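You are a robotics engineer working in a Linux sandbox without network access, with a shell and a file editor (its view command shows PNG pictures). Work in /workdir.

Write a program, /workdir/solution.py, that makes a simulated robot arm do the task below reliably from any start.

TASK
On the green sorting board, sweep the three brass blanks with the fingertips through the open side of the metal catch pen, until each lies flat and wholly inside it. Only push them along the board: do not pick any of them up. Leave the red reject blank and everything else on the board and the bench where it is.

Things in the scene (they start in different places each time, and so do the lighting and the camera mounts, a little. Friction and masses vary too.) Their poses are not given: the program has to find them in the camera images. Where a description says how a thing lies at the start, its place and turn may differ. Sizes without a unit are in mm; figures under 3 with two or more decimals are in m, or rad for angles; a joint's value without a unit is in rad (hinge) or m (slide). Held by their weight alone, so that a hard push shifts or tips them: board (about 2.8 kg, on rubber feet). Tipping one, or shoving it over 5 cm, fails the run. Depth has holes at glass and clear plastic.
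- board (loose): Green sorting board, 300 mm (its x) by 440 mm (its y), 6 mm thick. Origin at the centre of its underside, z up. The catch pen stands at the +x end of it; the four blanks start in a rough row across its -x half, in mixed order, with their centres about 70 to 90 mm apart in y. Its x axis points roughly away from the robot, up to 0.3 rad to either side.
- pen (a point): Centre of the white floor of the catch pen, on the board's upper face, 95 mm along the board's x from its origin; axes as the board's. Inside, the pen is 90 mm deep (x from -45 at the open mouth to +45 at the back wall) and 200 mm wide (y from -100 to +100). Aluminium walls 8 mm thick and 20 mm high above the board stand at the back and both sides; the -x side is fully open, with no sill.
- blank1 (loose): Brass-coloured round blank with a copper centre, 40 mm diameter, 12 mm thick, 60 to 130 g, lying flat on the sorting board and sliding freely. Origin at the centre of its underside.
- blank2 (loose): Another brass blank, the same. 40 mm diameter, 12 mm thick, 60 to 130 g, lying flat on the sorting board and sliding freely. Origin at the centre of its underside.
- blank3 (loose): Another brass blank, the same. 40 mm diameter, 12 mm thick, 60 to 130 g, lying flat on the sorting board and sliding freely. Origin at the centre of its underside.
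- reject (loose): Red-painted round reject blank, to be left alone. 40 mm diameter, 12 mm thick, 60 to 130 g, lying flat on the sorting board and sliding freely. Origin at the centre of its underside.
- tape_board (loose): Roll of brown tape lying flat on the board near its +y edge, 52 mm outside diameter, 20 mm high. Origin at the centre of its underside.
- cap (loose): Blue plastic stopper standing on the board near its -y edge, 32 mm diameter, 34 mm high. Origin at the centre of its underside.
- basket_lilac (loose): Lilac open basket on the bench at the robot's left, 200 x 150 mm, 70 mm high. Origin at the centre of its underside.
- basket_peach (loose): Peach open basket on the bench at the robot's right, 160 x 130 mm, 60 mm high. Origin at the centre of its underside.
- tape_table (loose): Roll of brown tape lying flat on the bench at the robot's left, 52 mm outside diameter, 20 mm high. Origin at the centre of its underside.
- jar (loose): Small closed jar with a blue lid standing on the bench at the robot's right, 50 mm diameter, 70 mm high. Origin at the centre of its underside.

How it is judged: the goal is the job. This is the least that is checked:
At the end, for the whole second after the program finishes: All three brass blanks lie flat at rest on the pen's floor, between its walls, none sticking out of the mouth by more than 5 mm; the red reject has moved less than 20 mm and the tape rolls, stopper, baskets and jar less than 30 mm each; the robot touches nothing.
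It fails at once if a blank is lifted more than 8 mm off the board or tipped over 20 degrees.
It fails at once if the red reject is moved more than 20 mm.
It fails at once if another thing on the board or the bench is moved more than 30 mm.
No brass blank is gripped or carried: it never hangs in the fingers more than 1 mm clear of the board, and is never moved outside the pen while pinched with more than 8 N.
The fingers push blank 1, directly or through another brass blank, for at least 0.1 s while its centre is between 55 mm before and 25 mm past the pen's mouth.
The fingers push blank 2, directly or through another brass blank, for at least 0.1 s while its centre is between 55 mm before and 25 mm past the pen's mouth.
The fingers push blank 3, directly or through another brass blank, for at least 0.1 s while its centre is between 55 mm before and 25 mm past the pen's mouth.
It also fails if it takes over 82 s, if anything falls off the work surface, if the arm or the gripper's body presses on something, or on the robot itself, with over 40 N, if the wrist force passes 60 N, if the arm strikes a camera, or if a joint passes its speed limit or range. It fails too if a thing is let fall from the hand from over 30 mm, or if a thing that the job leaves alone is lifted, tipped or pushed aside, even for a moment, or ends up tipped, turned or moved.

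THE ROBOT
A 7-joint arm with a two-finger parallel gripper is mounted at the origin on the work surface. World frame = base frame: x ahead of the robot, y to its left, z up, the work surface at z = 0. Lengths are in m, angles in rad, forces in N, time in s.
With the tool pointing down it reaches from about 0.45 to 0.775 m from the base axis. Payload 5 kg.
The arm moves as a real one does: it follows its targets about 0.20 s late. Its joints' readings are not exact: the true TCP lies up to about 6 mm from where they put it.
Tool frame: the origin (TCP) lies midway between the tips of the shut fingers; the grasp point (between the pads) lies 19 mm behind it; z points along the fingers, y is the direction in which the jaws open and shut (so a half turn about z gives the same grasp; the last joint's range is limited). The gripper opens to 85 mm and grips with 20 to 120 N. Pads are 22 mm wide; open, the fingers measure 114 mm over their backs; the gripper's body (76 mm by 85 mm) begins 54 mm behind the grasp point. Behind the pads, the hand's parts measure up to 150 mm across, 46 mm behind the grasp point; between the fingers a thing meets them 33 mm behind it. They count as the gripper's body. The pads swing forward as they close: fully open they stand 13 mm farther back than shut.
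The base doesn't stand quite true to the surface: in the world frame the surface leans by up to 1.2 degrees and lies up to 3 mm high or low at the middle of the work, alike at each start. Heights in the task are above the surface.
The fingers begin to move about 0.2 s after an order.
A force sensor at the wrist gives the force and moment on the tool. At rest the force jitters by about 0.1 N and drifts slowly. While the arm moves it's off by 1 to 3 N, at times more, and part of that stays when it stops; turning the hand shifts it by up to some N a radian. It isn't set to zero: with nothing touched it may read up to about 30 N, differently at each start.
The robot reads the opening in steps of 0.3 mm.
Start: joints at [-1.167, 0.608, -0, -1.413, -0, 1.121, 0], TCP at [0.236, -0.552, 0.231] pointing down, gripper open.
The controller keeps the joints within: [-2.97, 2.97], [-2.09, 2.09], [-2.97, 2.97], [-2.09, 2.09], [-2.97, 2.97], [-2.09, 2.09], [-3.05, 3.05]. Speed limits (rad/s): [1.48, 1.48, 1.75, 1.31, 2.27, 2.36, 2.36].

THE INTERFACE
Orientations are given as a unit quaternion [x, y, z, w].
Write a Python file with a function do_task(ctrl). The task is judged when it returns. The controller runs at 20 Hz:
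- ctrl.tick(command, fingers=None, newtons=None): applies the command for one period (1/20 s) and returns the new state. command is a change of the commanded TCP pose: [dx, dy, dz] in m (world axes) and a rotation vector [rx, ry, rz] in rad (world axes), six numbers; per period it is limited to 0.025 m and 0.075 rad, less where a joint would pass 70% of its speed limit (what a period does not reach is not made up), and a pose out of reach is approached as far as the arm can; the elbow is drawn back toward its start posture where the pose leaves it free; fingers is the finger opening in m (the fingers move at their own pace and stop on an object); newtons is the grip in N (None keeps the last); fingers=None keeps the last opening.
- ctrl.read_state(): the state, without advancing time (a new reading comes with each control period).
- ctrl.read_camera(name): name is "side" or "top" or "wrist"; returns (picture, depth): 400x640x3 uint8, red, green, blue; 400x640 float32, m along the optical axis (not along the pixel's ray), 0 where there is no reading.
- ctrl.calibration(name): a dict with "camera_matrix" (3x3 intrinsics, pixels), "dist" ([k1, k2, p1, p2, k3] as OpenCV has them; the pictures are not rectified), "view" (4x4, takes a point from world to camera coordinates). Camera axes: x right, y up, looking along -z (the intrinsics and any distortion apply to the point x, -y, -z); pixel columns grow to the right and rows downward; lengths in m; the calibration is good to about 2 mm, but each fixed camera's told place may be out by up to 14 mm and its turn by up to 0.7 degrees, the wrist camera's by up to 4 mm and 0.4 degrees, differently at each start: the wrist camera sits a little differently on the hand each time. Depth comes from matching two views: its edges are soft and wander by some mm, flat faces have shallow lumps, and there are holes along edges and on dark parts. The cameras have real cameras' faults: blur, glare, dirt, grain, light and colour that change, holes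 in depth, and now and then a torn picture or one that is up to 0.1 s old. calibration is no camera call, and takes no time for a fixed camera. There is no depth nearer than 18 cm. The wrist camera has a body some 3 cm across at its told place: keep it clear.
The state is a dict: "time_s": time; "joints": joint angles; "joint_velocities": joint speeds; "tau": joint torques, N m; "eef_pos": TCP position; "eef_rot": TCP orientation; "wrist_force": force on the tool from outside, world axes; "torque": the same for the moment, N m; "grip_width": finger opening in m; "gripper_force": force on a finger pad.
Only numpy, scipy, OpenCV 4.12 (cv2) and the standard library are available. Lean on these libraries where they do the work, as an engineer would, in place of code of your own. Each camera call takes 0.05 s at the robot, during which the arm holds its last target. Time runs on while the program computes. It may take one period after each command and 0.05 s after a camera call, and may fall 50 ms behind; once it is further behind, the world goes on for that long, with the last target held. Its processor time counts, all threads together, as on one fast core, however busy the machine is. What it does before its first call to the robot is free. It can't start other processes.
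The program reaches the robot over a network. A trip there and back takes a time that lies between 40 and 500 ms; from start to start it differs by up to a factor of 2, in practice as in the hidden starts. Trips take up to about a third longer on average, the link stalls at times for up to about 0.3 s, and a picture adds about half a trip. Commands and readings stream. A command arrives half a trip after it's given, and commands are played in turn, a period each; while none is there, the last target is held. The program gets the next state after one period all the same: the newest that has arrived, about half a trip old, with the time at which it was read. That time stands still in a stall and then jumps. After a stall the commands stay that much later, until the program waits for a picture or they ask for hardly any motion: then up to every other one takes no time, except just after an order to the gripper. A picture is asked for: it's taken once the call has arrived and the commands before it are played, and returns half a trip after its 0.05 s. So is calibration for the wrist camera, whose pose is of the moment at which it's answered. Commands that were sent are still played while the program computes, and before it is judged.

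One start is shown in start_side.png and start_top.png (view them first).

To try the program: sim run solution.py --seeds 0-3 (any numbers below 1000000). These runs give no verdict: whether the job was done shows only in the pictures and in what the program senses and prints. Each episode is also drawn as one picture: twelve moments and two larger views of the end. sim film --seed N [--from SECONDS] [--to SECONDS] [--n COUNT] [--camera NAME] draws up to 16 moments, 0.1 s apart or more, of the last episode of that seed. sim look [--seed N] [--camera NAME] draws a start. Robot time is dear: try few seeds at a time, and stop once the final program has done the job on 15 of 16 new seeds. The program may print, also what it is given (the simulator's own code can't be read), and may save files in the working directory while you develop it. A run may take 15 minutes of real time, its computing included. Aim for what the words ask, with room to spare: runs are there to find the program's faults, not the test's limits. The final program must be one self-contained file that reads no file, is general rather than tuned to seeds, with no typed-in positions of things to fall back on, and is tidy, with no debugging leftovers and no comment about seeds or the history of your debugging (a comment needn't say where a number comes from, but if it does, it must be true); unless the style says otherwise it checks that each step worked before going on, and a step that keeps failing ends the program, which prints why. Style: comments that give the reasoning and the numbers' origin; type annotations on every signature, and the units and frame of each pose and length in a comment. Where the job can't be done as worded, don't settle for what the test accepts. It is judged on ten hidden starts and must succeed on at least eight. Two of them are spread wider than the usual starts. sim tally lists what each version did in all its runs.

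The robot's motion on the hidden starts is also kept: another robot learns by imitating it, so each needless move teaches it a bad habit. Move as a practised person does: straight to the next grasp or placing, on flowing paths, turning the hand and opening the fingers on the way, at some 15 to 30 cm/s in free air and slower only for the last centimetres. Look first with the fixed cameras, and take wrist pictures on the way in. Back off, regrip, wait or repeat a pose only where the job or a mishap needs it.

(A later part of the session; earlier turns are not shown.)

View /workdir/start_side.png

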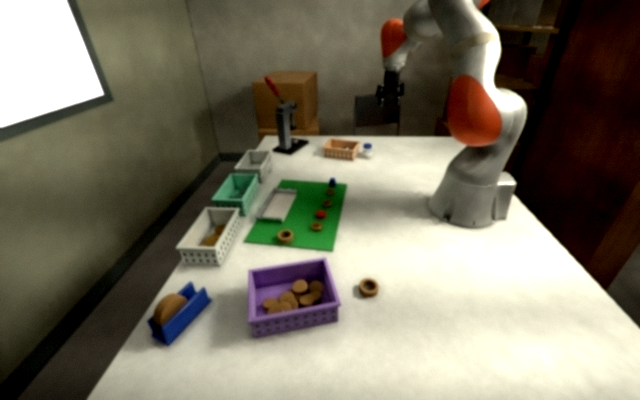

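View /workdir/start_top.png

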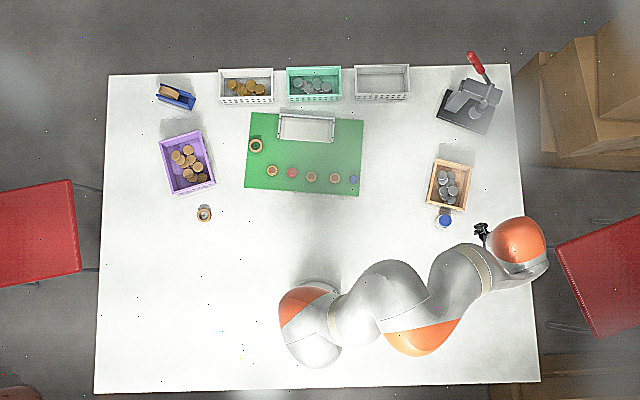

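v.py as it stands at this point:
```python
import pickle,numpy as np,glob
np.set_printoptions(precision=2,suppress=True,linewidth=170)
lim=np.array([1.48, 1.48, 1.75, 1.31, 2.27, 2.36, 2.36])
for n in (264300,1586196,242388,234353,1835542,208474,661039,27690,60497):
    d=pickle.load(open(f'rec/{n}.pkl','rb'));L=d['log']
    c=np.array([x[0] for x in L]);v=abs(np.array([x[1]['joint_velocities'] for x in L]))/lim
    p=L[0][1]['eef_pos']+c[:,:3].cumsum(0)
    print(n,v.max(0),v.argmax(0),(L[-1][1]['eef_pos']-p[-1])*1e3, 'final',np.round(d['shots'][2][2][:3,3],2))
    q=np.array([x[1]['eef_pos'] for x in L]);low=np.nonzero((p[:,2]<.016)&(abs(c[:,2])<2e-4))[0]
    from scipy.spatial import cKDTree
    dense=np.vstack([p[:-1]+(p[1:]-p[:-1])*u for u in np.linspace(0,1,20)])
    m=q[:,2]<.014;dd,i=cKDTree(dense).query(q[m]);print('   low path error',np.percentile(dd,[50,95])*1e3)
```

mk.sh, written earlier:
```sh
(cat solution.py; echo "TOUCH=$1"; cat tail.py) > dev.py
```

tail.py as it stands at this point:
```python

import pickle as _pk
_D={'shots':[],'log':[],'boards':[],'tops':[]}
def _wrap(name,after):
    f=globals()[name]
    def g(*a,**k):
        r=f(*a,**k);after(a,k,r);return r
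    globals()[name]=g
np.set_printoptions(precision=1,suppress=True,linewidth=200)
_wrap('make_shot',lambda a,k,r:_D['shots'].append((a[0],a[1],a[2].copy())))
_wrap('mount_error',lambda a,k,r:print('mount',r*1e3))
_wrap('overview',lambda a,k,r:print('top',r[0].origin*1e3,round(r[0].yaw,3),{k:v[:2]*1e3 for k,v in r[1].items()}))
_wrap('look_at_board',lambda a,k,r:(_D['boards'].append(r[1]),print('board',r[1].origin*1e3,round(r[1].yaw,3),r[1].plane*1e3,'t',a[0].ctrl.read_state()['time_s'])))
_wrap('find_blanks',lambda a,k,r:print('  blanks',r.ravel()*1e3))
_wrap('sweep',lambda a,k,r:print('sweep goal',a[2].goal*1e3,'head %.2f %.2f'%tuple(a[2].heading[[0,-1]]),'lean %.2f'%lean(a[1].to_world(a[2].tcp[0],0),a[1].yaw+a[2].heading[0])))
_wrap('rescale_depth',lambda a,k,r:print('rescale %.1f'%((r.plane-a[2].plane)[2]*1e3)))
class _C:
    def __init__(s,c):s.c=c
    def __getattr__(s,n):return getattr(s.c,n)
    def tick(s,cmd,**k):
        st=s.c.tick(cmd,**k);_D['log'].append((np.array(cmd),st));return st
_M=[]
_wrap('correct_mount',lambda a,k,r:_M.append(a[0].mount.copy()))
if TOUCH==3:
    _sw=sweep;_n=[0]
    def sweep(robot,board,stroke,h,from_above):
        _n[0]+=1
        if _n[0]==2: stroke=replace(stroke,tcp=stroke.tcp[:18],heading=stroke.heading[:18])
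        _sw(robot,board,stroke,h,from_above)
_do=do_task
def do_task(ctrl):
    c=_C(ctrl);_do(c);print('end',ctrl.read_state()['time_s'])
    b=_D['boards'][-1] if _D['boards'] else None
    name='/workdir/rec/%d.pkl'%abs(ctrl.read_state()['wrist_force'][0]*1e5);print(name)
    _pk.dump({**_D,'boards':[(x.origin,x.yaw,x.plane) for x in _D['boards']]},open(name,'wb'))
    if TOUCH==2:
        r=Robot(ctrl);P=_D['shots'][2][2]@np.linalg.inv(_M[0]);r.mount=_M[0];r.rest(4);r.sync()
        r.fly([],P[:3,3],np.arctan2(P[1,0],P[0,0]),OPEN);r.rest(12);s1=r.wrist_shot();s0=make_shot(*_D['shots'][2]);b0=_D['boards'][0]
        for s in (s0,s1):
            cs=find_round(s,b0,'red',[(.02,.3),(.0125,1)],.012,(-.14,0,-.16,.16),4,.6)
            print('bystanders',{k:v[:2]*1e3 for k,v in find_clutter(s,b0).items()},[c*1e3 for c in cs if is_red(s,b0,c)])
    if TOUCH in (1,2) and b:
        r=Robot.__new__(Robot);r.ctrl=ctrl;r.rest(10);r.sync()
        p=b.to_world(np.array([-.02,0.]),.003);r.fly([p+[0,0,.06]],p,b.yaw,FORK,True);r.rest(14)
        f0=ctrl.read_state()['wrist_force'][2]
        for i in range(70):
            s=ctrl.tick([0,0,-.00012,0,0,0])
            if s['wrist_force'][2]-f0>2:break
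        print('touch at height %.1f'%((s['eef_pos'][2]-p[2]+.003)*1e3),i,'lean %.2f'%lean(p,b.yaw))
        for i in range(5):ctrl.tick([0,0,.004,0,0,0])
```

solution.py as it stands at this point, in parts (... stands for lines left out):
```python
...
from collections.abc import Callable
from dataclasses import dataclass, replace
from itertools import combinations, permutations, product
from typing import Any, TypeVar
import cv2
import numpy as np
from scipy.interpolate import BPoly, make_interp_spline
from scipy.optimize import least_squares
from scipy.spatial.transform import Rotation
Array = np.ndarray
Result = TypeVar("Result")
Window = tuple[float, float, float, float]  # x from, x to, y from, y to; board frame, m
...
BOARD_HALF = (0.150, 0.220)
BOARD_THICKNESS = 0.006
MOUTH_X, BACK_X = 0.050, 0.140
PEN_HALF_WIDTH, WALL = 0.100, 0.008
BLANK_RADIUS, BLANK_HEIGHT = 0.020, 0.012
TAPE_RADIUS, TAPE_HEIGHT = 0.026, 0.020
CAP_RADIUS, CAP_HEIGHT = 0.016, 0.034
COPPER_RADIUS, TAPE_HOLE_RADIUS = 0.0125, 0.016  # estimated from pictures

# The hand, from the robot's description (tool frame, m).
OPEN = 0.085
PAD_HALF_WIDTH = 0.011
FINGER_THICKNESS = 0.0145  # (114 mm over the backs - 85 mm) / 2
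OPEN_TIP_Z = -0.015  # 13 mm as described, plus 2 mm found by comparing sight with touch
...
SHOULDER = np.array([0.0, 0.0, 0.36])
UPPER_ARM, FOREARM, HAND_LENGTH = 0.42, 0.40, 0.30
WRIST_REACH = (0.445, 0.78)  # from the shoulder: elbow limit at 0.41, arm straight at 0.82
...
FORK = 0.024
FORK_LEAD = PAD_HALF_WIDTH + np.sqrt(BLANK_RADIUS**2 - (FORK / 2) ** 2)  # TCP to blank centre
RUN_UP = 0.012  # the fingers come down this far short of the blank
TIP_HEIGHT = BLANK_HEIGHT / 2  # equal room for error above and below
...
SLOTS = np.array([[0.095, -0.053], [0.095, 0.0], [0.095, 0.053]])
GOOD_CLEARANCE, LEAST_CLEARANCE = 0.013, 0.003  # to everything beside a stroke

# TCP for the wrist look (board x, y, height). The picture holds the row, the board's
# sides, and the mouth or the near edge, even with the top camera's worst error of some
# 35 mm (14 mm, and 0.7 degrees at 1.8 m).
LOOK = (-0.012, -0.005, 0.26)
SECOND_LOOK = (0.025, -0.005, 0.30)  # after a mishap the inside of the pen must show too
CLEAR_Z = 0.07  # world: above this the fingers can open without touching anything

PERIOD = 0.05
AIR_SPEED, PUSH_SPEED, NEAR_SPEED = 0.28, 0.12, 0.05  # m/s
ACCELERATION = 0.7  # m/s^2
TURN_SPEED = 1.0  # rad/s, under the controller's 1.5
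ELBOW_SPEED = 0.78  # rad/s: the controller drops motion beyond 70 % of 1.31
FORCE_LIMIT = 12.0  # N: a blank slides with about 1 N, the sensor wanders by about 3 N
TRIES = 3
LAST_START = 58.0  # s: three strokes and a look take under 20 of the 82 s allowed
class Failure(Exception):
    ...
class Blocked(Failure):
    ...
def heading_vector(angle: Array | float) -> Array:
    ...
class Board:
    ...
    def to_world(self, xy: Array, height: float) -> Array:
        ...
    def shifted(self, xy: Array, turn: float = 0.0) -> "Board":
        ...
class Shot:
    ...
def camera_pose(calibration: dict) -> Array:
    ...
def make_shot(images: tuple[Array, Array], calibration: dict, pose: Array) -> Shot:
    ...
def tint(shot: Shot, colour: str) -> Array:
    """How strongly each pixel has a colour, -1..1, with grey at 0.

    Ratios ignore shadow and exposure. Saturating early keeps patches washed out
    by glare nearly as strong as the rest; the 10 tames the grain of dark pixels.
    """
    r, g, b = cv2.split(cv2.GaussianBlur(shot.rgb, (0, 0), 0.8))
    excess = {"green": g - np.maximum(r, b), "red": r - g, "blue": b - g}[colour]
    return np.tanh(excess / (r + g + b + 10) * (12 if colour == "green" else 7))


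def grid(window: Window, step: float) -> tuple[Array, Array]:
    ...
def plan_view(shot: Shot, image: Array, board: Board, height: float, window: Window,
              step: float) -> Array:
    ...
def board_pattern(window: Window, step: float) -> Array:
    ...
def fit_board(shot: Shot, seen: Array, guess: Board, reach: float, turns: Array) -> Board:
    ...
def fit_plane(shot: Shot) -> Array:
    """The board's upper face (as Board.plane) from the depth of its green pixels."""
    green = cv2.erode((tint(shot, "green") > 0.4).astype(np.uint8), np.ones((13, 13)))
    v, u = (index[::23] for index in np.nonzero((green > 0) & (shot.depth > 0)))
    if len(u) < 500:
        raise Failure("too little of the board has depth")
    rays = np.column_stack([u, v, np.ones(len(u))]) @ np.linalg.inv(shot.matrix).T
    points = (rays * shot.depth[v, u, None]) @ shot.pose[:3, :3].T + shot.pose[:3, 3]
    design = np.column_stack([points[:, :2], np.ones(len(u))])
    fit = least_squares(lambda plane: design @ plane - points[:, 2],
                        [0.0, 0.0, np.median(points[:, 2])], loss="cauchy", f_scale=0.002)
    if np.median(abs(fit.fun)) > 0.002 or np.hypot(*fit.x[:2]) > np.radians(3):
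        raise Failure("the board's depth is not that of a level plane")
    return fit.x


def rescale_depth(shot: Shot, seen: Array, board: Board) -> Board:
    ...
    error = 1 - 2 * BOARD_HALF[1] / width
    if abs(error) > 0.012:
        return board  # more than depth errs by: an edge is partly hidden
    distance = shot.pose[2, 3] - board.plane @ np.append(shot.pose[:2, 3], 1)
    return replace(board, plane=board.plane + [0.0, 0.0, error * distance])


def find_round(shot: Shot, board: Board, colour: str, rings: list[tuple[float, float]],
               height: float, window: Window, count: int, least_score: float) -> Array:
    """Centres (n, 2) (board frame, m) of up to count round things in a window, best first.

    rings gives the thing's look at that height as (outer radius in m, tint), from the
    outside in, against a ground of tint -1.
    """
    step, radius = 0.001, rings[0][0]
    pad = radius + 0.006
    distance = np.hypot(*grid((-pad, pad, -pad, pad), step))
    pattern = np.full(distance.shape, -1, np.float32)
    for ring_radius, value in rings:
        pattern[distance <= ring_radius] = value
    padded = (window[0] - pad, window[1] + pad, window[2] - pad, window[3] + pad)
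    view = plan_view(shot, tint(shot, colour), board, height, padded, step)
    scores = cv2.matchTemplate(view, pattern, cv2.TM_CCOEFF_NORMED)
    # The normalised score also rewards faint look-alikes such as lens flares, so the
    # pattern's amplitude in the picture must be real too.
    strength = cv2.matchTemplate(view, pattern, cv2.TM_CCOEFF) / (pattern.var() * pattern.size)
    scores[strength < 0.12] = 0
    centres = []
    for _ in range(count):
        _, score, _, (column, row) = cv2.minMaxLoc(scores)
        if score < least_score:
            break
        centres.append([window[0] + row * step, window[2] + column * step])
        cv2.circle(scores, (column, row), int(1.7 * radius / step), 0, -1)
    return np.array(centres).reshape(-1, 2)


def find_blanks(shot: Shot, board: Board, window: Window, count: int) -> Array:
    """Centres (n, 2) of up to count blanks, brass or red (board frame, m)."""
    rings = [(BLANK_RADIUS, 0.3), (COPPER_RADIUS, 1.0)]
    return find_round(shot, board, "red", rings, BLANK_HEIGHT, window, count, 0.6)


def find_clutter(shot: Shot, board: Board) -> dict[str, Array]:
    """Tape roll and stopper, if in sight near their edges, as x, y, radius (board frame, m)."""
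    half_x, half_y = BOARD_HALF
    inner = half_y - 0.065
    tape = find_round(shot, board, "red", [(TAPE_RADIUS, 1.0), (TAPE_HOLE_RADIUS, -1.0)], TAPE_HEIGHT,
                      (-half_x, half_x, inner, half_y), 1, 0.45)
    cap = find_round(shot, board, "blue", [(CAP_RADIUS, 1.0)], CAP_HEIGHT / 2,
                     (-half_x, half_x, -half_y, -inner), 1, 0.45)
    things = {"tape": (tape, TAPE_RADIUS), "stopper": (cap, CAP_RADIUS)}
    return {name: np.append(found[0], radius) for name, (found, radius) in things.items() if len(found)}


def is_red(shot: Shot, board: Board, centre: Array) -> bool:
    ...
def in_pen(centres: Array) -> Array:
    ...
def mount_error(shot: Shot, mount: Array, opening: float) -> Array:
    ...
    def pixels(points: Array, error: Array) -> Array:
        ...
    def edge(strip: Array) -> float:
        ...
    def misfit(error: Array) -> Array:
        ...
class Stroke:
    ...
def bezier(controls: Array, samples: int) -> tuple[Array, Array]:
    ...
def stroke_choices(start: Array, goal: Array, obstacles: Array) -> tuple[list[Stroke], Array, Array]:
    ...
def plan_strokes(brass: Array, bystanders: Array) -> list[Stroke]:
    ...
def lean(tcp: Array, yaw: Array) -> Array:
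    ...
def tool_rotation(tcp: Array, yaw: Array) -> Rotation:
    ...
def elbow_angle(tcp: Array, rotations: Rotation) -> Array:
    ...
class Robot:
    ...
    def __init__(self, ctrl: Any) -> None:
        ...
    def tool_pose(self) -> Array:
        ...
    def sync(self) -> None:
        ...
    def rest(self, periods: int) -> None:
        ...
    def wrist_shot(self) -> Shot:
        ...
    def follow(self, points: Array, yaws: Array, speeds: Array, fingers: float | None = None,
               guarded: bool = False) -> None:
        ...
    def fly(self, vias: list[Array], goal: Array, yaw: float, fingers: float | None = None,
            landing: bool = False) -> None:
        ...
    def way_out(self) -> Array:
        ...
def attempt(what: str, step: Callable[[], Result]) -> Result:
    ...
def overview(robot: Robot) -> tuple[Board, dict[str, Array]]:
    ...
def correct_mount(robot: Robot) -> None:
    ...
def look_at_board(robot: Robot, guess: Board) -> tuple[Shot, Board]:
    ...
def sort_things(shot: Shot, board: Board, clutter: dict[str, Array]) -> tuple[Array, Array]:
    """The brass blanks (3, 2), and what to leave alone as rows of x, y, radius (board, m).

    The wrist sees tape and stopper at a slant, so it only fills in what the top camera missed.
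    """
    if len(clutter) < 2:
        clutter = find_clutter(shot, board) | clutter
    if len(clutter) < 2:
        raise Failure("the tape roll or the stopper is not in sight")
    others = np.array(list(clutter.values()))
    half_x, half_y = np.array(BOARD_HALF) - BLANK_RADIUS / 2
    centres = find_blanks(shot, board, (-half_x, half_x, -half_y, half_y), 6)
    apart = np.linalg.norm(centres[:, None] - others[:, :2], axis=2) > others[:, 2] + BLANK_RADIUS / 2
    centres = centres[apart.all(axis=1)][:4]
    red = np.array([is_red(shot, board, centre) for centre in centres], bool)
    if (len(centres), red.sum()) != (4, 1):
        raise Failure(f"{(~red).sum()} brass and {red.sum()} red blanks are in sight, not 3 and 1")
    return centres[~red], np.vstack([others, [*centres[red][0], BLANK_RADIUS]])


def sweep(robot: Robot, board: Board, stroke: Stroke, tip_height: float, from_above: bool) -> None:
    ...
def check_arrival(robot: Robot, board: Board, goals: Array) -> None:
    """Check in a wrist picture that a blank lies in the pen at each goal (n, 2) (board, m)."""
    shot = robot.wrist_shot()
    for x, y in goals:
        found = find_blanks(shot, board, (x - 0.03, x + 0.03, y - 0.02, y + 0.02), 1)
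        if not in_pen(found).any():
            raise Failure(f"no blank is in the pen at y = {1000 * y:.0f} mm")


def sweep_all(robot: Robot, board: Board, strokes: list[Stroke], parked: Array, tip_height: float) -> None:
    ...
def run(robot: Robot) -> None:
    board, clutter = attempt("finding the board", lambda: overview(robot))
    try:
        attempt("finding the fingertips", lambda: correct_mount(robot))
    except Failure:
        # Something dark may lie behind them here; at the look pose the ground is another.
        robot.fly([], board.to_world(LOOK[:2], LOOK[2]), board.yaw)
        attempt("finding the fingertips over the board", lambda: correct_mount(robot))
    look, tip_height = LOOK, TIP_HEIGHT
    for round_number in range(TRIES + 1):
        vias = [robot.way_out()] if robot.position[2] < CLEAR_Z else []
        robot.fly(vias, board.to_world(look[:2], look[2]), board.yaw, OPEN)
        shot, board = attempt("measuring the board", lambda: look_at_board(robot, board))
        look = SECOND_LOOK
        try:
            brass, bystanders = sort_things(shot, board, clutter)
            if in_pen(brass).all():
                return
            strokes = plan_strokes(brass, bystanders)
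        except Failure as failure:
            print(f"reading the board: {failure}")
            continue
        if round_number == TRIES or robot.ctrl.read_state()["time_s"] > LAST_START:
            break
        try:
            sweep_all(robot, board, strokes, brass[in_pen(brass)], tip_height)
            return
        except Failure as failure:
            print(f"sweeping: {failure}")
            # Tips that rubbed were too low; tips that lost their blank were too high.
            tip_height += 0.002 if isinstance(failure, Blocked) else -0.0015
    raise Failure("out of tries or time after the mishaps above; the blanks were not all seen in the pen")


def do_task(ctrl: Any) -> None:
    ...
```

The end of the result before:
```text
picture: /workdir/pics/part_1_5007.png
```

```bash
cd /workdir; python3 - <<'E'
t=open('tail.py').read()
t=t.replace("_do=do_task","""if TOUCH==4:
    _sw=sweep
    def sweep(robot,*a,**k):
        if len(_D['boards'])>1: raise KeyboardInterrupt
        _sw(robot,*a,**k)
_do=do_task""").replace("c=_C(ctrl);_do(c);print","c=_C(ctrl)\n    try:_do(c)\n    except KeyboardInterrupt:pass\n    print")
t=t.replace("lean(a[1].to_world(a[2].tcp[0],0),a[1].yaw+a[2].heading[0])","lean(a[1].to_world(a[2].tcp,0),a[1].yaw+a[2].heading)[0]").replace(",'lean %.2f'%lean(p,b.yaw)","")
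open('tail.py','w').write(t)
E
sh mk.sh 4; sim run dev.py --seeds 5007; python3 - <<'E'
import pickle,glob,os,cv2,numpy as np,solution as S
f=max(glob.glob('rec/*.pkl'),key=os.path.getmtime);d=pickle.load(open(f,'rb'))
r=[]
for i in (2,3,-1):
    s=S.make_shot(*d['shots'][i]);r.append(np.vstack([s.rgb[...,::-1].astype('u1'),cv2.applyColorMap((S.tint(s,'red')*127+128).astype('u1'),2)]))
cv2.imwrite('o.png',np.hstack(r))
E
```

View /workdir/o.png

```text
seed 5007: ran (11.81 s, 0.12 s of it while the program computed)
  peaks (forces smoothed over 0.04 s; joint_speed as a share of its limit): {'wrist_N': 1.42, 'joint_speed': 0.39}
  printed:
    top [ 506.3 -115.1] 0.029 {'tape': array([ -4., 190.]), 'stopper': array([  98., -194.])}
    mount [ 3.5  5.2 -0.8]
    rescale -1.2
    board [ 514.9 -103.8] 0.036 [ 3.2 23.3  1.6] t 3.5667
      blanks [ -73.  117. -100. -126.  -83.   36.  -74.  -34.]
    sweep goal [95. 53.] head -0.50 0.00 lean 0.14
      blanks []
    checking the stroke: no blank is in the pen at y = 53 mm
      blanks []
    checking the stroke: no blank is in the pen at y = 53 mm
      blanks []
    checking the stroke: no blank is in the pen at y = 53 mm
    sweeping: checking the stroke failed 3 times: no blank is in the pen at y = 53 mm
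    rescale -2.4
    board [ 514.6 -104.5] 0.045 [ 2.2 23.9  1.9] t 10.4333
      blanks [  99.   55. -103. -126.  -84.   37.  -68.  -34.]
    end 10.4333
    /workdir/rec/1283479.pkl
seed 5007 drawn, picture: /workdir/pics/film_25_5007.png
1 run
```

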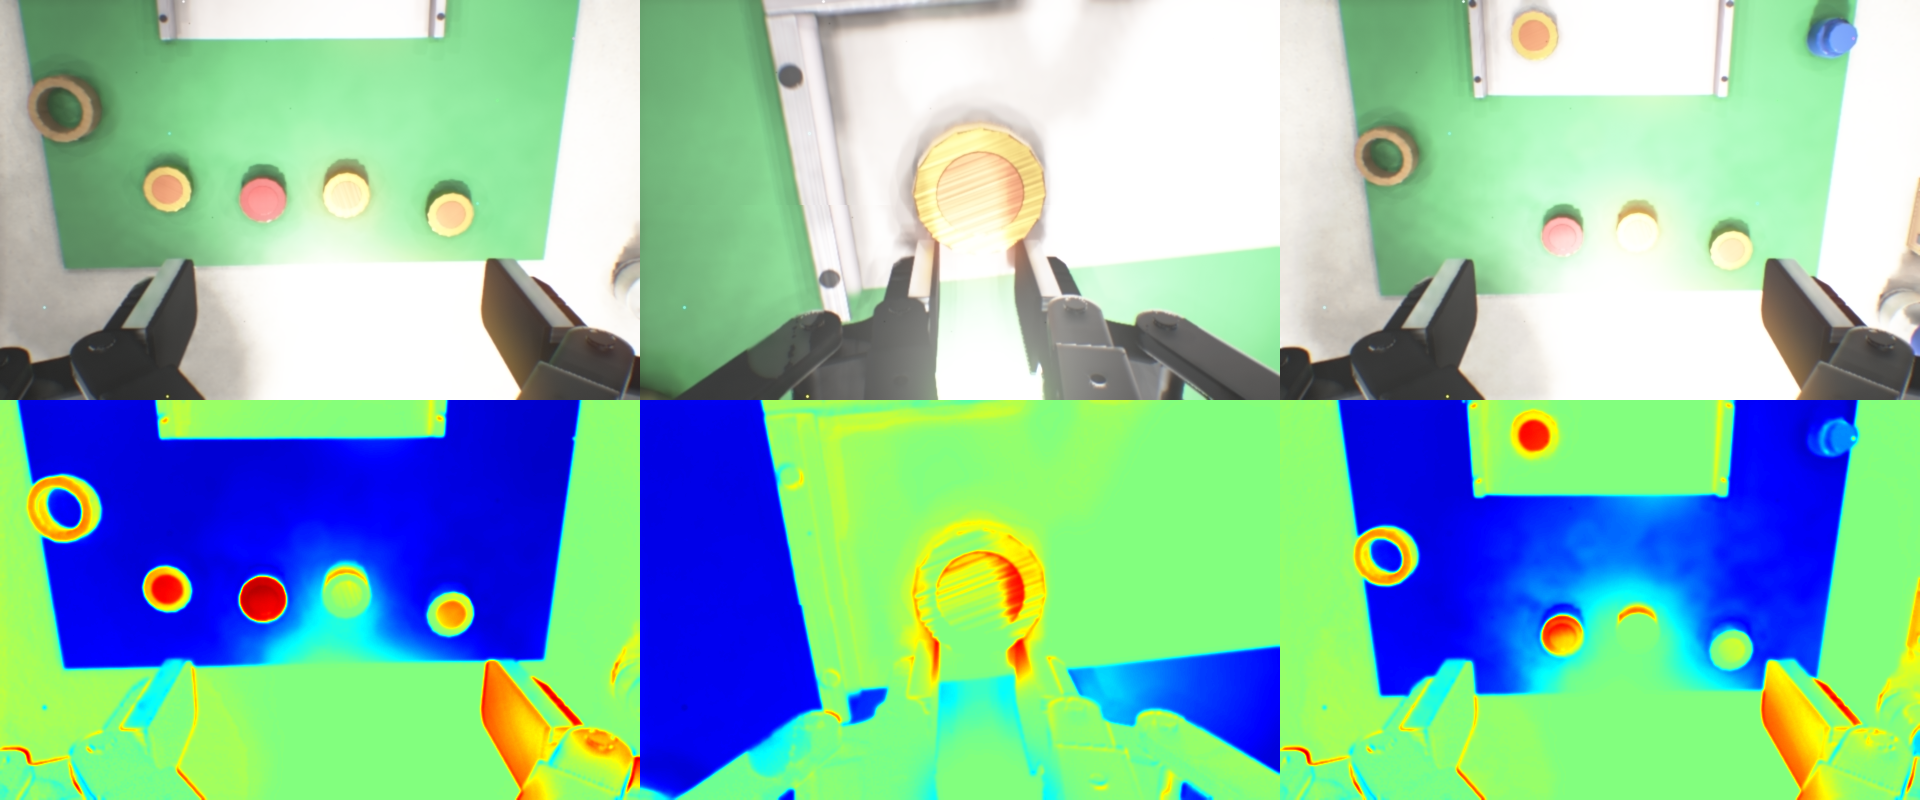

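```bash
cd /workdir; cat > v.py <<'E'
import pickle,glob,os,cv2,numpy as np,solution as S
np.set_printoptions(precision=0,suppress=True,linewidth=200)
def heights(s,b):
    v,u=np.indices(s.depth.shape);rays=np.dstack([u,v,np.ones_like(u)])@(s.pose[:3,:3]@np.linalg.inv(s.matrix)).T
    p=rays*s.depth[...,None]+s.pose[:3,3];return (p[...,2]-p[...,:2]@b.plane[:2]-b.plane[2]).astype('f4')
ims=[]
for f in sorted(glob.glob('rec/*.pkl'),key=os.path.getmtime):
    d=pickle.load(open(f,'rb'))
    if not d['boards']:continue
    idx=[i for i,x in enumerate(d['shots']) if i>1 and x[2][2,3]>.38][:len(d['boards'])]
    for i,bb in zip(idx,d['boards']):
        s=S.make_shot(*d['shots'][i]);b=S.Board(*bb);h=heights(s,b);ok=(s.depth>0).astype('f4')
        W=(-.15,.13,-.22,.22)
        H=S.plan_view(s,h*ok,b,.012,W,.001);O=S.plan_view(s,ok,b,.012,W,.001);H=H/np.maximum(O,1e-3)
        cs=S.find_blanks(s,b,(-.14,.14,-.16,.16),4)
        im=cv2.applyColorMap(np.clip(H*12000+50,0,255).astype('u1'),2);im[O<.5]=0
        o=[]
        for c in cs:
            r,cc=int(round((c[0]+.15)*1e3)),int(round((c[1]+.22)*1e3));cv2.circle(im,(cc,r),20,(255,255,255),1)
        ims.append(im[::-1,::-1])
ims=ims[-12:]
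cv2.imwrite('o.png',np.vstack([np.hstack(ims[i:i+4]) for i in (0,4,8)]))
E
python3 v.py
```

View /workdir/o.png

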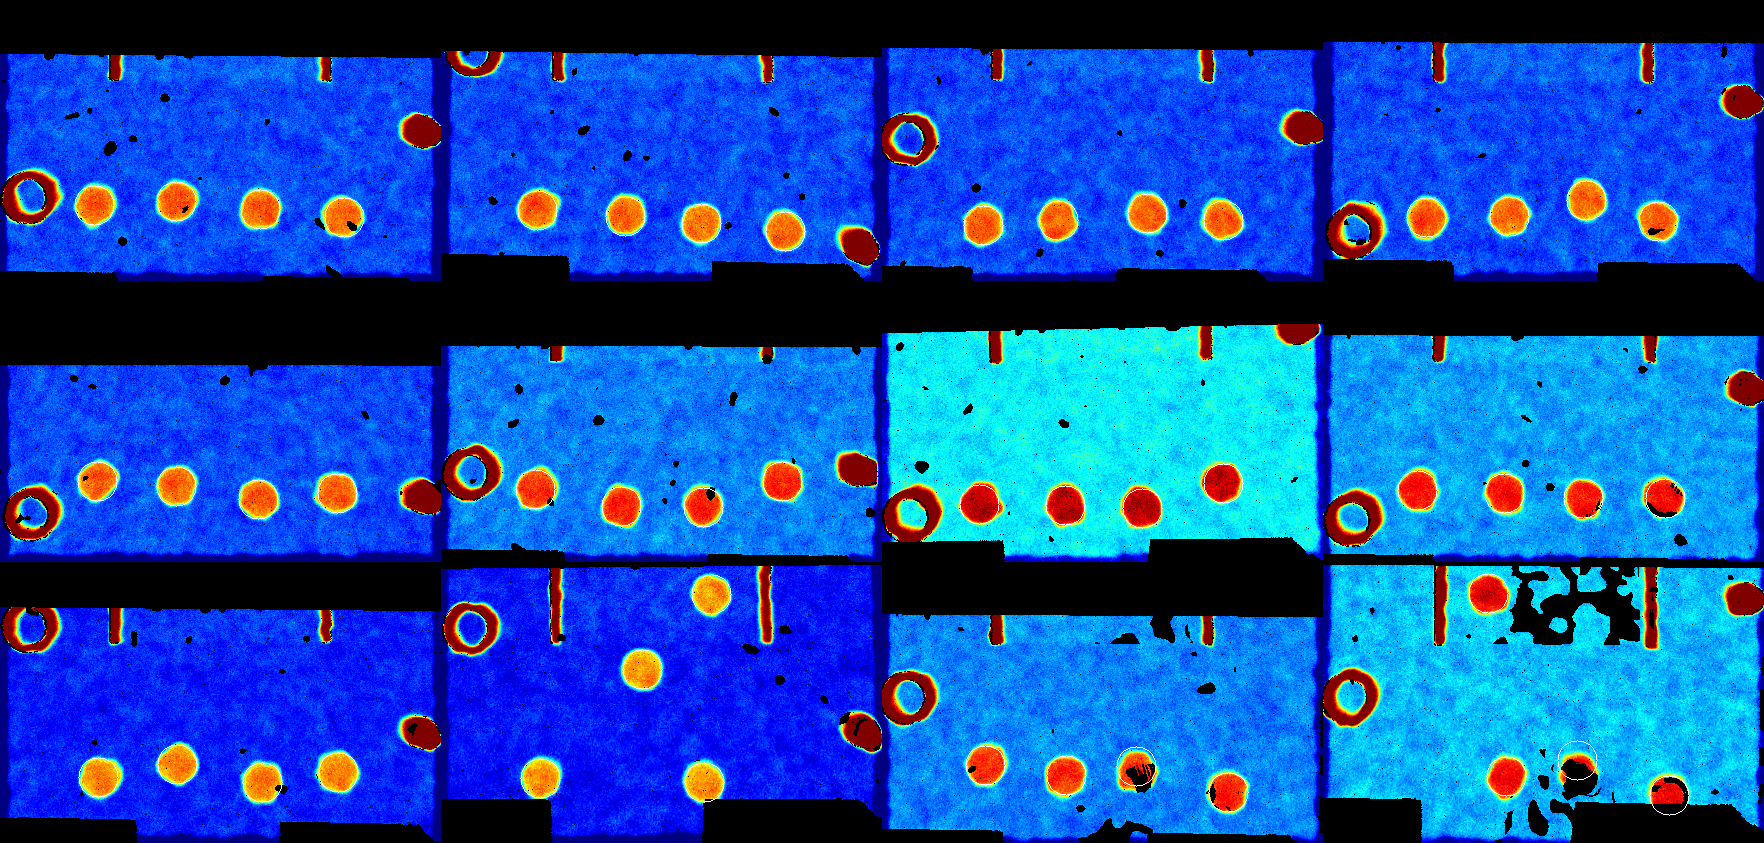

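```bash
cd /workdir; python3 - <<'E'
s=open('solution.py').read()
def rep(a,b):
    global s
    assert s.count(a)==1,a
    s=s.replace(a,b)
rep("COPPER_RADIUS, TAPE_HOLE_RADIUS = 0.0125, 0.016  #","TAPE_HOLE_RADIUS = 0.016  #")
rep('''"red": r - g, "blue"''','''"red": r - g, "warm": r - b, "blue"''')
rep('''def grid(''','''def depth_points(shot: Shot) -> Array:
    """The point each pixel sees (rows, columns, 3) (world, m); meaningless where depth is 0."""
    rays = cv2.transform(np.dstack([*np.indices(shot.depth.shape)[::-1], np.ones(shot.depth.shape)]),
                         shot.pose[:3, :3] @ np.linalg.inv(shot.matrix))
    return rays * shot.depth[..., None] + shot.pose[:3, 3]


def grid(''')
a=s.index("    v, u = (index[::23]");b=s.index("    fit = least_squares(lambda plane")
s=s[:a]+'''    points = depth_points(shot)[(green > 0) & (shot.depth > 0)][::23]
    if len(points) < 500:
        raise Failure("too little of the board has depth")
    design = np.column_stack([points[:, :2], np.ones(len(points))])
'''+s[b:]
rep("def find_round(shot: Shot, board: Board, colour: str, rings","def find_round(shot: Shot, image: Array, board: Board, rings")
rep("""as (outer radius in m, tint), from the
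    outside in, against a ground of tint -1.""","""in the image as (outer radius in m, value),
    from the outside in, against a ground of -1.""")
rep("plan_view(shot, tint(shot, colour), board, height, padded, step)","plan_view(shot, image, board, height, padded, step)")
a=s.index("def find_blanks(");b=s.index("def find_clutter(")
s=s[:a]+'''def blank_evidence(shot: Shot, board: Board) -> Array:
    """For each wrist pixel: 1 if it shows a blank's top, -1 if it does not, 0 if unknown.

    Height comes first, because a highlight bleaches brass unevenly and shifts its
    outline in colour. Colour fills in where depth is missing, as it is close up.
    """
    points = depth_points(shot)
    height = points[..., 2] - points[..., :2] @ board.plane[:2] - board.plane[2]
    by_height = np.maximum(1 - 2 * abs(height / BLANK_HEIGHT - 1), -1)
    by_colour = np.maximum(tint(shot, "warm"), 0) - np.maximum(tint(shot, "green"), 0)
    return np.where(shot.depth > 0, by_height, by_colour).astype(np.float32)


def find_blanks(shot: Shot, evidence: Array, board: Board, window: Window, count: int) -> Array:
    """Centres (n, 2) of up to count blanks, brass or red (board frame, m)."""
    return find_round(shot, evidence, board, [(BLANK_RADIUS, 1.0)], BLANK_HEIGHT, window, count, 0.55)


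'''+s[b:]
rep('''find_round(shot, board, "red", [(TAPE_RADIUS, 1.0), (TAPE_HOLE_RADIUS, -1.0)], TAPE_HEIGHT,
                      (-half_x''','''find_round(shot, tint(shot, "red"), board, [(TAPE_RADIUS, 1.0), (TAPE_HOLE_RADIUS, -1.0)],
                      TAPE_HEIGHT, (-half_x''')
rep('find_round(shot, board, "blue",','find_round(shot, tint(shot, "blue"), board,')
rep("find_blanks(shot, board, (-half_x, half_x, -half_y, half_y), 6)","find_blanks(shot, blank_evidence(shot, board), board, (-half_x, half_x, -half_y, half_y), 6)")
rep("""    for x, y in goals:
        found = find_blanks(shot, board,""","""    evidence = blank_evidence(shot, board)
    for x, y in goals:
        found = find_blanks(shot, evidence, board,""")
rep("""SECOND_LOOK = (0.025, -0.005, 0.30)  # after a mishap the inside of the pen must show too
""","""# After a mishap the inside of the pen must show too, and each new place moves the highlights.
LATER_LOOKS = ((0.025, -0.005, 0.30), (0.025, 0.04, 0.31), (0.025, -0.05, 0.31))
""")
rep("""    look, tip_height = LOOK, TIP_HEIGHT
    for round_number in range(TRIES + 1):
""","""    tip_height = TIP_HEIGHT
    for look in (LOOK, *LATER_LOOKS):
""")
rep("        look = SECOND_LOOK\n","")
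rep("round_number == TRIES or","look == LATER_LOOKS[-1] or")
open('solution.py','w').write(s)
E
cat > v.py <<'E'
import pickle,glob,os,cv2,time,numpy as np,solution as S
np.set_printoptions(precision=0,suppress=True,linewidth=200)
sc=[];mm=cv2.minMaxLoc
def m(x):
    r=mm(x);sc.append(round(r[1],2));return r
cv2.minMaxLoc=m
ims=[]
for f in sorted(glob.glob('rec/*.pkl'),key=os.path.getmtime):
    d=pickle.load(open(f,'rb'))
    if not d['boards']:continue
    b=S.Board(*d['boards'][0]);print(f);o=''
    for x in d['shots'][2:]:
        t=time.process_time();s=S.make_shot(*x);e=S.blank_evidence(s,b);sc.clear()
        if x[2][2,3]>.38:
            cs=S.find_blanks(s,e,b,(-.14,.14,-.21,.21),6);t=time.process_time()-t
            old=S.find_round(s,S.tint(s,'red'),b,[(.02,.3),(.0125,1)],.012,(-.14,.14,-.16,.16),4,.6)
            print('  look',cs.ravel()*1e3,sc[:5],'vs colour',np.array([c-old[np.linalg.norm(old-c,axis=1).argmin()] for c in cs]).ravel()*1e3,sum(S.is_red(s,b,c) for c in cs),round(t,3))
        else:
            q=[]
            for y in (-.053,0,.053): q+=list(S.find_blanks(s,e,b,(.065,.125,y-.02,y+.02),1)[:,0]*1e3)
            o+=f' | {sc}'
        if '1283479' in f: ims.append(cv2.applyColorMap((e*127+128).astype('u1'),2))
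    print(o)
cv2.imwrite('o.png',np.hstack([ims[0],ims[1],ims[-1]]))
E
OMP_NUM_THREADS=1 python3 v.py
```

View /workdir/o.png

```text
rec/700199.pkl
  look [ -73.  120.  -82.  -36.  -74.   34.  -74. -114.] [0.94, 0.93, 0.93, 0.93, 0.41] vs colour [ 1. -2.  1. -1.  0. -1.  0.  1.] 1 0.043
 | [0.92, 0.0, 0.35] | [0.92, 0.94, 0.0] | [0.0, 0.91, 0.94] | [0.57, 0.45, 0.51]
rec/54515.pkl
  look [ -90.  -39.  -81. -117.  -70.  121.  -86.   41.] [0.94, 0.94, 0.94, 0.93, 0.52] vs colour [ 2. -1.  0.  0.  0. -2.  1. -2.] 1 0.042
 | [0.94, 0.37, 0.39] | [0.93, 0.94, 0.0] | [0.0, 0.93, 0.93] | [0.0, 0.0, 0.0]
rec/234353.pkl
  look [ -86. -122.  -79.  -40.  -71.   43.  -74.  125.] [0.95, 0.94, 0.94, 0.94, 0.42] vs colour [ 1.  2.  0.  0.  0. -1.  1. -1.] 1 0.025
 | [0.96, 0.0, 0.0] | [0.95, 0.88, 0.0] | [0.0, 0.95, 0.95] | [0.91, 0.94, 0.95]
rec/242388.pkl
  look [ -84.   35.  -93.  -39. -100. -123.  -78.  123.] [0.96, 0.95, 0.95, 0.94, 0.43] vs colour [ 2. -1.  0.  1.  1.  1.  2. -1.] 1 0.024
 | [0.95, 0.0, 0.0] | [0.89, 0.95, 0.0] | [0.0, 0.96, 0.95] | [0.9, 0.97, 0.96]
rec/264300.pkl
  look [ -83.  -45.  -94.  119.  -90.   45.  -89. -120.] [0.95, 0.93, 0.93, 0.93, 0.45] vs colour [0. 0. 1. 0. 0. 1. 1. 1.] 1 0.026
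 | [0.0, 0.33, 0.9] | [0.0, 0.93, 0.95] | [0.97, 0.93, 0.42] | [0.94, 0.92, 0.87]
rec/1586196.pkl
  look [ -85.   34.  -70.  -44.  -88.  116.  -91. -114.] [0.95, 0.95, 0.94, 0.93, 0.42] vs colour [ 1.  0.  0. -1. -1. -1.  0.  1.] 1 0.024
 | [0.0, 0.41, 0.85] | [0.42, 0.91, 0.89] | [0.93, 0.97, 0.46] | [0.96, 0.96, 0.93]
rec/1835542.pkl
  look [ -74.   44.  -88.  -39.  -81. -116.  -69.  122.] [0.95, 0.95, 0.94, 0.91, 0.41] vs colour [ 1.  0.  0. -1.  1.  1.  1. -1.] 1 0.029
 | [0.83, 0.36, 0.38] | [0.92, 0.95, 0.39] | [0.0, 0.94, 0.95] | [0.96, 0.96, 0.97]
rec/661039.pkl
  look [ -94.  -42.  -70. -121.  -95.   40.  -77.  125.] [0.94, 0.92, 0.91, 0.91, 0.38] vs colour [ 2.  0.  0.  0.  0.  0.  1. -1.] 1 0.027
 | [0.97, 0.0, 0.37] | [0.95, 0.97, 0.0] | [0.0, 0.96, 0.96] | [0.89, 0.94, 0.93]
rec/27690.pkl
  look [ -71. -119.  -94.   37.  -96.  -39.  -92.  122.] [0.87, 0.77, 0.77, 0.76, 0.39] vs colour [ 1.  2.  0.  0.  1.  1.  1. -1.] 1 0.026
 | [0.94, 0.0, 0.0] | [0.96, 0.95, 0.0] | [0.0, 0.96, 0.91] | [0.78, 0.81, 0.86]
rec/208474.pkl
  look [ -88.  -41.  -86. -120.  -81.   39.  -79.  125.] [0.93, 0.9, 0.89, 0.89, 0.33] vs colour [-1. -1.  1.  2.  1.  0.  0. -1.] 1 0.027
 | [0.0, 0.0, 0.95] | [0.0, 0.94, 0.97] | [0.92, 0.93, 0.0] | [0.86, 0.86, 0.8]
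rec/60497.pkl
  look [ -80. -117.  -85.  120.  -90.  -42.  -72.   43.] [0.94, 0.94, 0.94, 0.94, 0.45] vs colour [ 0.  1.  0. -2.  0.  0.  0.  0.] 1 0.026
  look [ 22.  17.  97. -52. -92. -44. -85. 119.] [0.95, 0.94, 0.92, 0.9, 0.49] vs colour [ 0.  0.  0.  1.  0.  1.  1. -1.] 1 0.025
 | [0.75, 0.35, 0.46] | [0.0, 0.38, 0.49] | [0.37, 0.46, 0.49] | [0.37, 0.46, 0.49] | [0.94, 0.95, 0.0] | [0.0, 0.92, 0.95] | [0.91, 0.95, 0.95]
rec/1283479.pkl
  look [ -84.   37.  -72.  116. -100. -125.  -80.  -34.] [0.93, 0.92, 0.92, 0.91, 0.45] vs colour [-1.  1.  1. -1.  0.  1. -6.  0.] 1 0.025
  look [-101. -127.   97.   55.  -85.   35.  -80.  -36.] [0.89, 0.89, 0.89, 0.81, 0.5] vs colour [  1.   1.  -1.   0.   0.   0. -12.  -1.] 1 0.027
 | [0.0, 0.0, 0.74] | [0.0, 0.0, 0.7] | [0.0, 0.0, 0.76]
```

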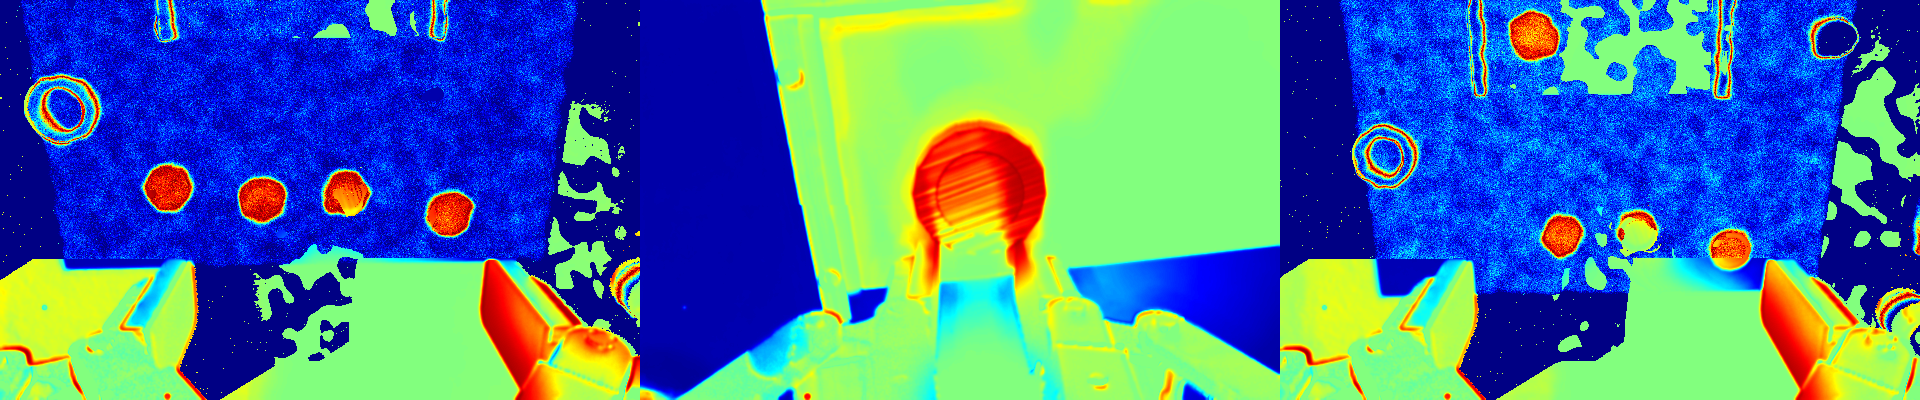

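```bash
cd /workdir; python3 - <<'E'
s=open('solution.py').read()
s=s.replace("    by_height = np.maximum(1 - 2 * abs(height / BLANK_HEIGHT - 1), -1)\n","    by_height = np.clip(2 - abs(height - BLANK_HEIGHT) / 0.003, -1, 1)  # forgives 3 mm of error\n")
s=s.replace("window, count, 0.55)","window, count, 0.6)")
open('solution.py','w').write(s)
E
OMP_NUM_THREADS=1 python3 v.py | grep -o 'look.*vs' | sed 's/.*\] \[/[/' ; awk 'length>112' solution.py; sim run solution.py --seeds 5007,6000-6007 | grep -v drawn
```

```text
[0.95, 0.94, 0.94, 0.93, 0.4] vs
[0.95, 0.95, 0.94, 0.94, 0.52] vs
[0.96, 0.95, 0.94, 0.94, 0.38] vs
[0.97, 0.96, 0.96, 0.94, 0.41] vs
[0.95, 0.94, 0.94, 0.93, 0.4] vs
[0.96, 0.95, 0.95, 0.94, 0.38] vs
[0.96, 0.96, 0.95, 0.91, 0.36] vs
[0.96, 0.92, 0.92, 0.91, 0.37] vs
[0.89, 0.82, 0.81, 0.81, 0.38] vs
[0.94, 0.91, 0.91, 0.9, 0.38] vs
[0.95, 0.95, 0.95, 0.93, 0.4] vs
[0.95, 0.95, 0.93, 0.92, 0.48] vs
[0.94, 0.93, 0.92, 0.9, 0.44] vs
[0.91, 0.9, 0.89, 0.82, 0.54] vs
seed 5007: ran (18.76 s, 0.07 s of it while the program computed)
  peaks (forces smoothed over 0.04 s; joint_speed as a share of its limit): {'wrist_N': 1.58, 'joint_speed': 0.47}
  printed:
    Done: all three brass blanks are in the pen.
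seed 6000: ran (20.59 s, 0.08 s of it while the program computed)
  peaks (forces smoothed over 0.04 s; joint_speed as a share of its limit): {'wrist_N': 2.47, 'joint_speed': 0.49}
  printed:
    Done: all three brass blanks are in the pen.
seed 6001: ran (19.97 s, 0.09 s of it while the program computed)
  peaks (forces smoothed over 0.04 s; joint_speed as a share of its limit): {'wrist_N': 1.63, 'joint_speed': 0.58}
  printed:
    Done: all three brass blanks are in the pen.
seed 6002: ran (19.52 s, 0.09 s of it while the program computed)
  peaks (forces smoothed over 0.04 s; joint_speed as a share of its limit): {'wrist_N': 1.64, 'joint_speed': 0.54}
  printed:
    Done: all three brass blanks are in the pen.
seed 6003: ran (19.59 s, 0.09 s of it while the program computed)
  peaks (forces smoothed over 0.04 s; joint_speed as a share of its limit): {'wrist_N': 2.12, 'joint_speed': 0.59}
  printed:
    Done: all three brass blanks are in the pen.
seed 6004: ran (19.66 s, 0.07 s of it while the program computed)
  peaks (forces smoothed over 0.04 s; joint_speed as a share of its limit): {'wrist_N': 1.55, 'joint_speed': 0.52}
  printed:
    Done: all three brass blanks are in the pen.
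seed 6005: ran (19.75 s, 0.09 s of it while the program computed)
  peaks (forces smoothed over 0.04 s; joint_speed as a share of its limit): {'wrist_N': 2.32, 'joint_speed': 0.59}
  printed:
    Done: all three brass blanks are in the pen.
seed 6006: ran (18.89 s, 0.09 s of it while the program computed)
  peaks (forces smoothed over 0.04 s; joint_speed as a share of its limit): {'wrist_N': 1.49, 'joint_speed': 0.59}
  printed:
    Done: all three brass blanks are in the pen.
seed 6007: ran (19.29 s, 0.07 s of it while the program computed)
  peaks (forces smoothed over 0.04 s; joint_speed as a share of its limit): {'wrist_N': 1.5, 'joint_speed': 0.58}
  printed:
    Done: all three brass blanks are in the pen.
9 run
```

```bash
cd /workdir; sim run solution.py --seeds 6008-6015 | grep -v drawn; sim tally; python3 - <<'E'
import cv2,glob,numpy as np
t=[]
for s in range(6000,6016):
    a=cv2.imread(glob.glob(f'pics/film_*_{s}.png')[0])
    z=lambda x:cv2.resize(x[75:175,90:210],(150,125),interpolation=2)
    t.append(np.hstack([cv2.resize(a[675:,:600],(333,250)),np.vstack([z(a[:225,:300]),z(a[450:675,900:])])]))
cv2.imwrite('o.png',np.vstack([np.hstack(t[i:i+4]) for i in range(0,16,4)]))
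E
```

View /workdir/o.png

```text
seed 6008: ran (18.58 s, 0.09 s of it while the program computed)
  peaks (forces smoothed over 0.04 s; joint_speed as a share of its limit): {'wrist_N': 2.22, 'joint_speed': 0.51}
  printed:
    Done: all three brass blanks are in the pen.
seed 6009: ran (19.2 s, 0.09 s of it while the program computed)
  peaks (forces smoothed over 0.04 s; joint_speed as a share of its limit): {'wrist_N': 2.52, 'joint_speed': 0.54}
  printed:
    Done: all three brass blanks are in the pen.
seed 6010: ran (19.18 s, 0.09 s of it while the program computed)
  peaks (forces smoothed over 0.04 s; joint_speed as a share of its limit): {'wrist_N': 1.51, 'joint_speed': 0.56}
  printed:
    Done: all three brass blanks are in the pen.
seed 6011: ran (19.5 s, 0.07 s of it while the program computed)
  peaks (forces smoothed over 0.04 s; joint_speed as a share of its limit): {'wrist_N': 1.62, 'joint_speed': 0.58}
  printed:
    Done: all three brass blanks are in the pen.
seed 6012: ran (20.01 s, 0.08 s of it while the program computed)
  peaks (forces smoothed over 0.04 s; joint_speed as a share of its limit): {'wrist_N': 1.56, 'joint_speed': 0.57}
  printed:
    Done: all three brass blanks are in the pen.
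seed 6013: ran (20.04 s, 0.1 s of it while the program computed)
  peaks (forces smoothed over 0.04 s; joint_speed as a share of its limit): {'wrist_N': 1.66, 'joint_speed': 0.57}
  printed:
    Done: all three brass blanks are in the pen.
seed 6014: ran (18.47 s, 0.07 s of it while the program computed)
  peaks (forces smoothed over 0.04 s; joint_speed as a share of its limit): {'wrist_N': 1.57, 'joint_speed': 0.57}
  printed:
    Done: all three brass blanks are in the pen.
seed 6015: ran (19.36 s, 0.1 s of it while the program computed)
  peaks (forces smoothed over 0.04 s; joint_speed as a share of its limit): {'wrist_N': 1.53, 'joint_speed': 0.56}
  printed:
    Done: all three brass blanks are in the pen.
8 run
version 1, probe.py: 1 runs, on seeds 0; peak wrist force 0 N, highest fall 0 mm, largest shift of a thing to be left alone 0 mm
version 2, probe.py: 1 runs, on seeds 2; peak wrist force 61 N, highest fall 0 mm, largest shift of a thing to be left alone 0 mm
version 3, probe.py: 2 runs, on seeds 1-2; peak wrist force 26 N, highest fall 0 mm, largest shift of a thing to be left alone 0 mm
version 4, dev.py: 3 runs, on seeds 0-2; peak wrist force 28 N, highest fall 0 mm, largest shift of a thing to be left alone 0 mm
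version 5, dev.py: 5 runs, on seeds 1,101,115,149,152; peak wrist force 30 N, highest fall 0 mm, largest shift of a thing to be left alone 0 mm
version 6, dev.py: 3 runs, on seeds 138,151,159; peak wrist force 25 N, highest fall 0 mm, largest shift of a thing to be left alone 0 mm
version 7, dev.py: 1 runs, on seeds 150; peak wrist force 2 N, highest fall 0 mm, largest shift of a thing to be left alone 0 mm
version 8, solution.py: 8 runs, on seeds 5000-5007; peak wrist force 66 N, highest fall 0 mm, largest shift of a thing to be left alone 0 mm
version 9, dev.py: 1 runs, on seeds 5007; peak wrist force 1 N, highest fall 0 mm, largest shift of a thing to be left alone 0 mm
version 10, solution.py as it stands: 17 runs, on seeds 5007,6000-6015; peak wrist force 2 N, highest fall 0 mm, largest shift of a thing to be left alone 0 mm
```

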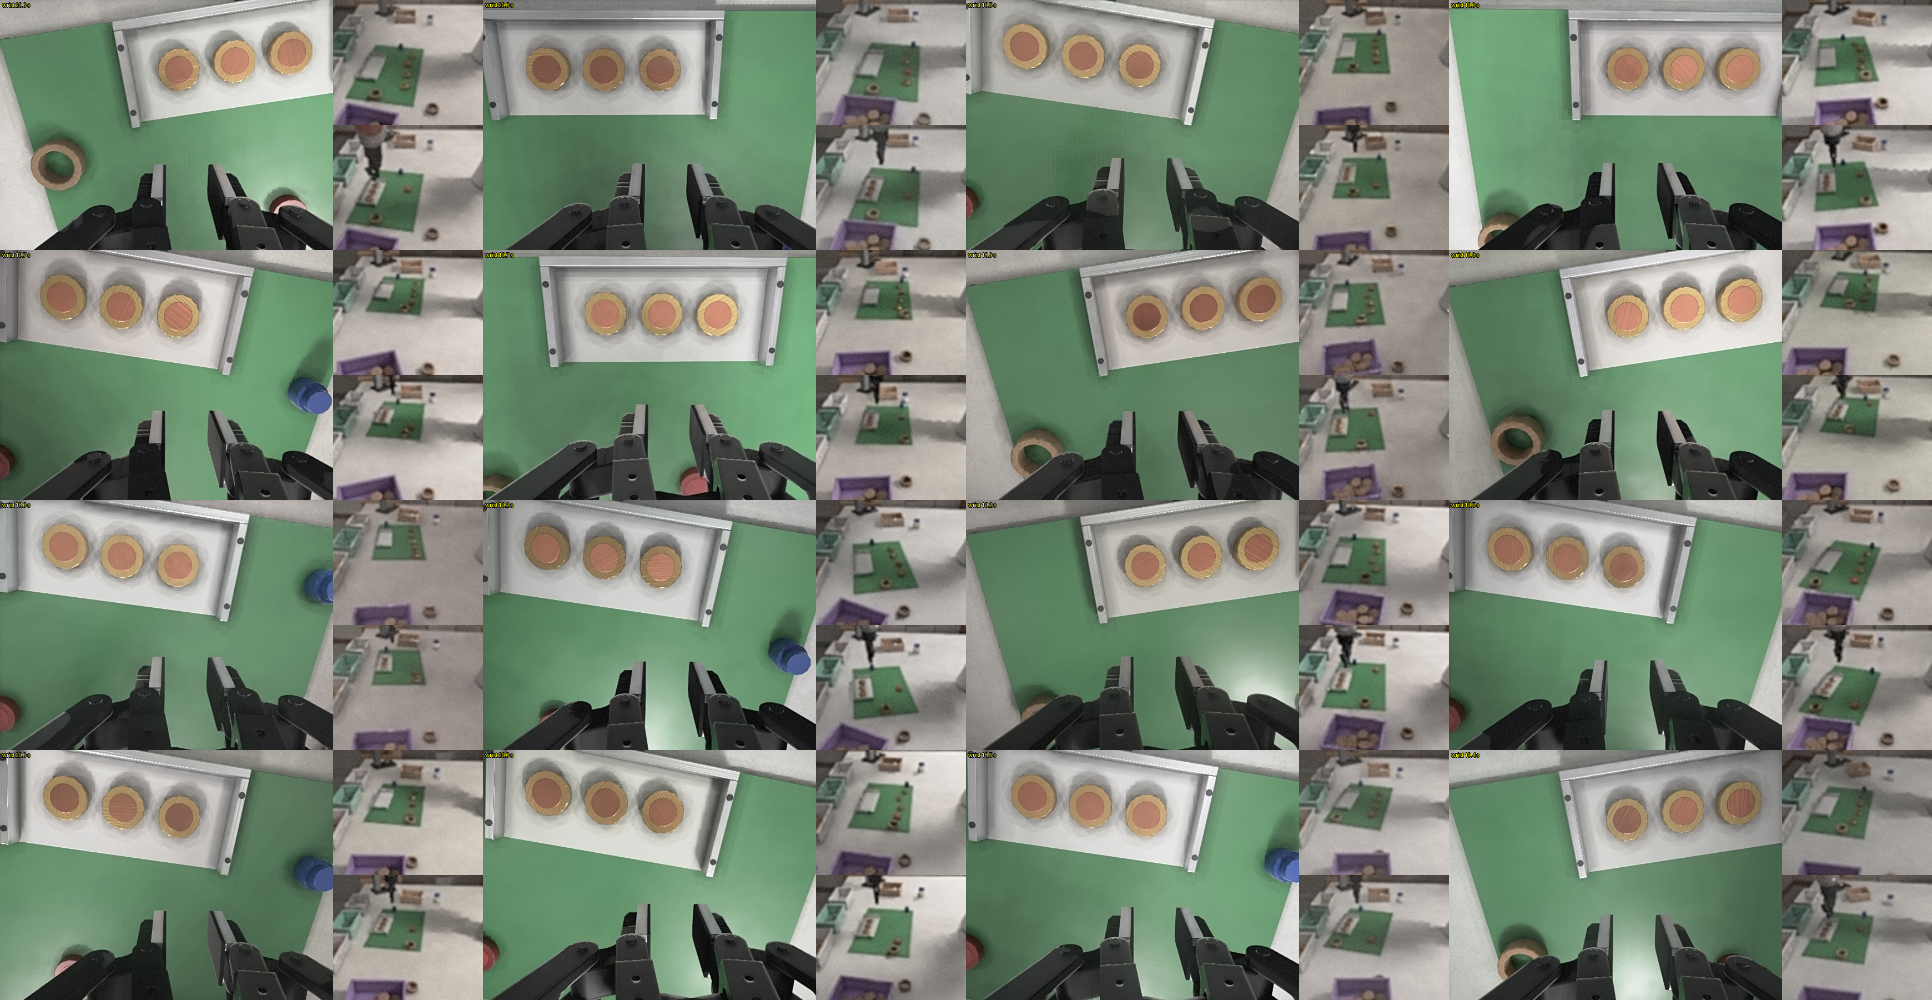

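```bash
cd /workdir; rm -rf data rec looks __pycache__ probe.py dev.py tail.py mk.sh t.py t2.py t3.py t4.py v.py o.png; ls; grep -n -i "seed\|debug\|open(" solution.py; wc -l solution.py
```

```text
pics
solution.py
start_side.png
start_top.png
710 solution.py
```

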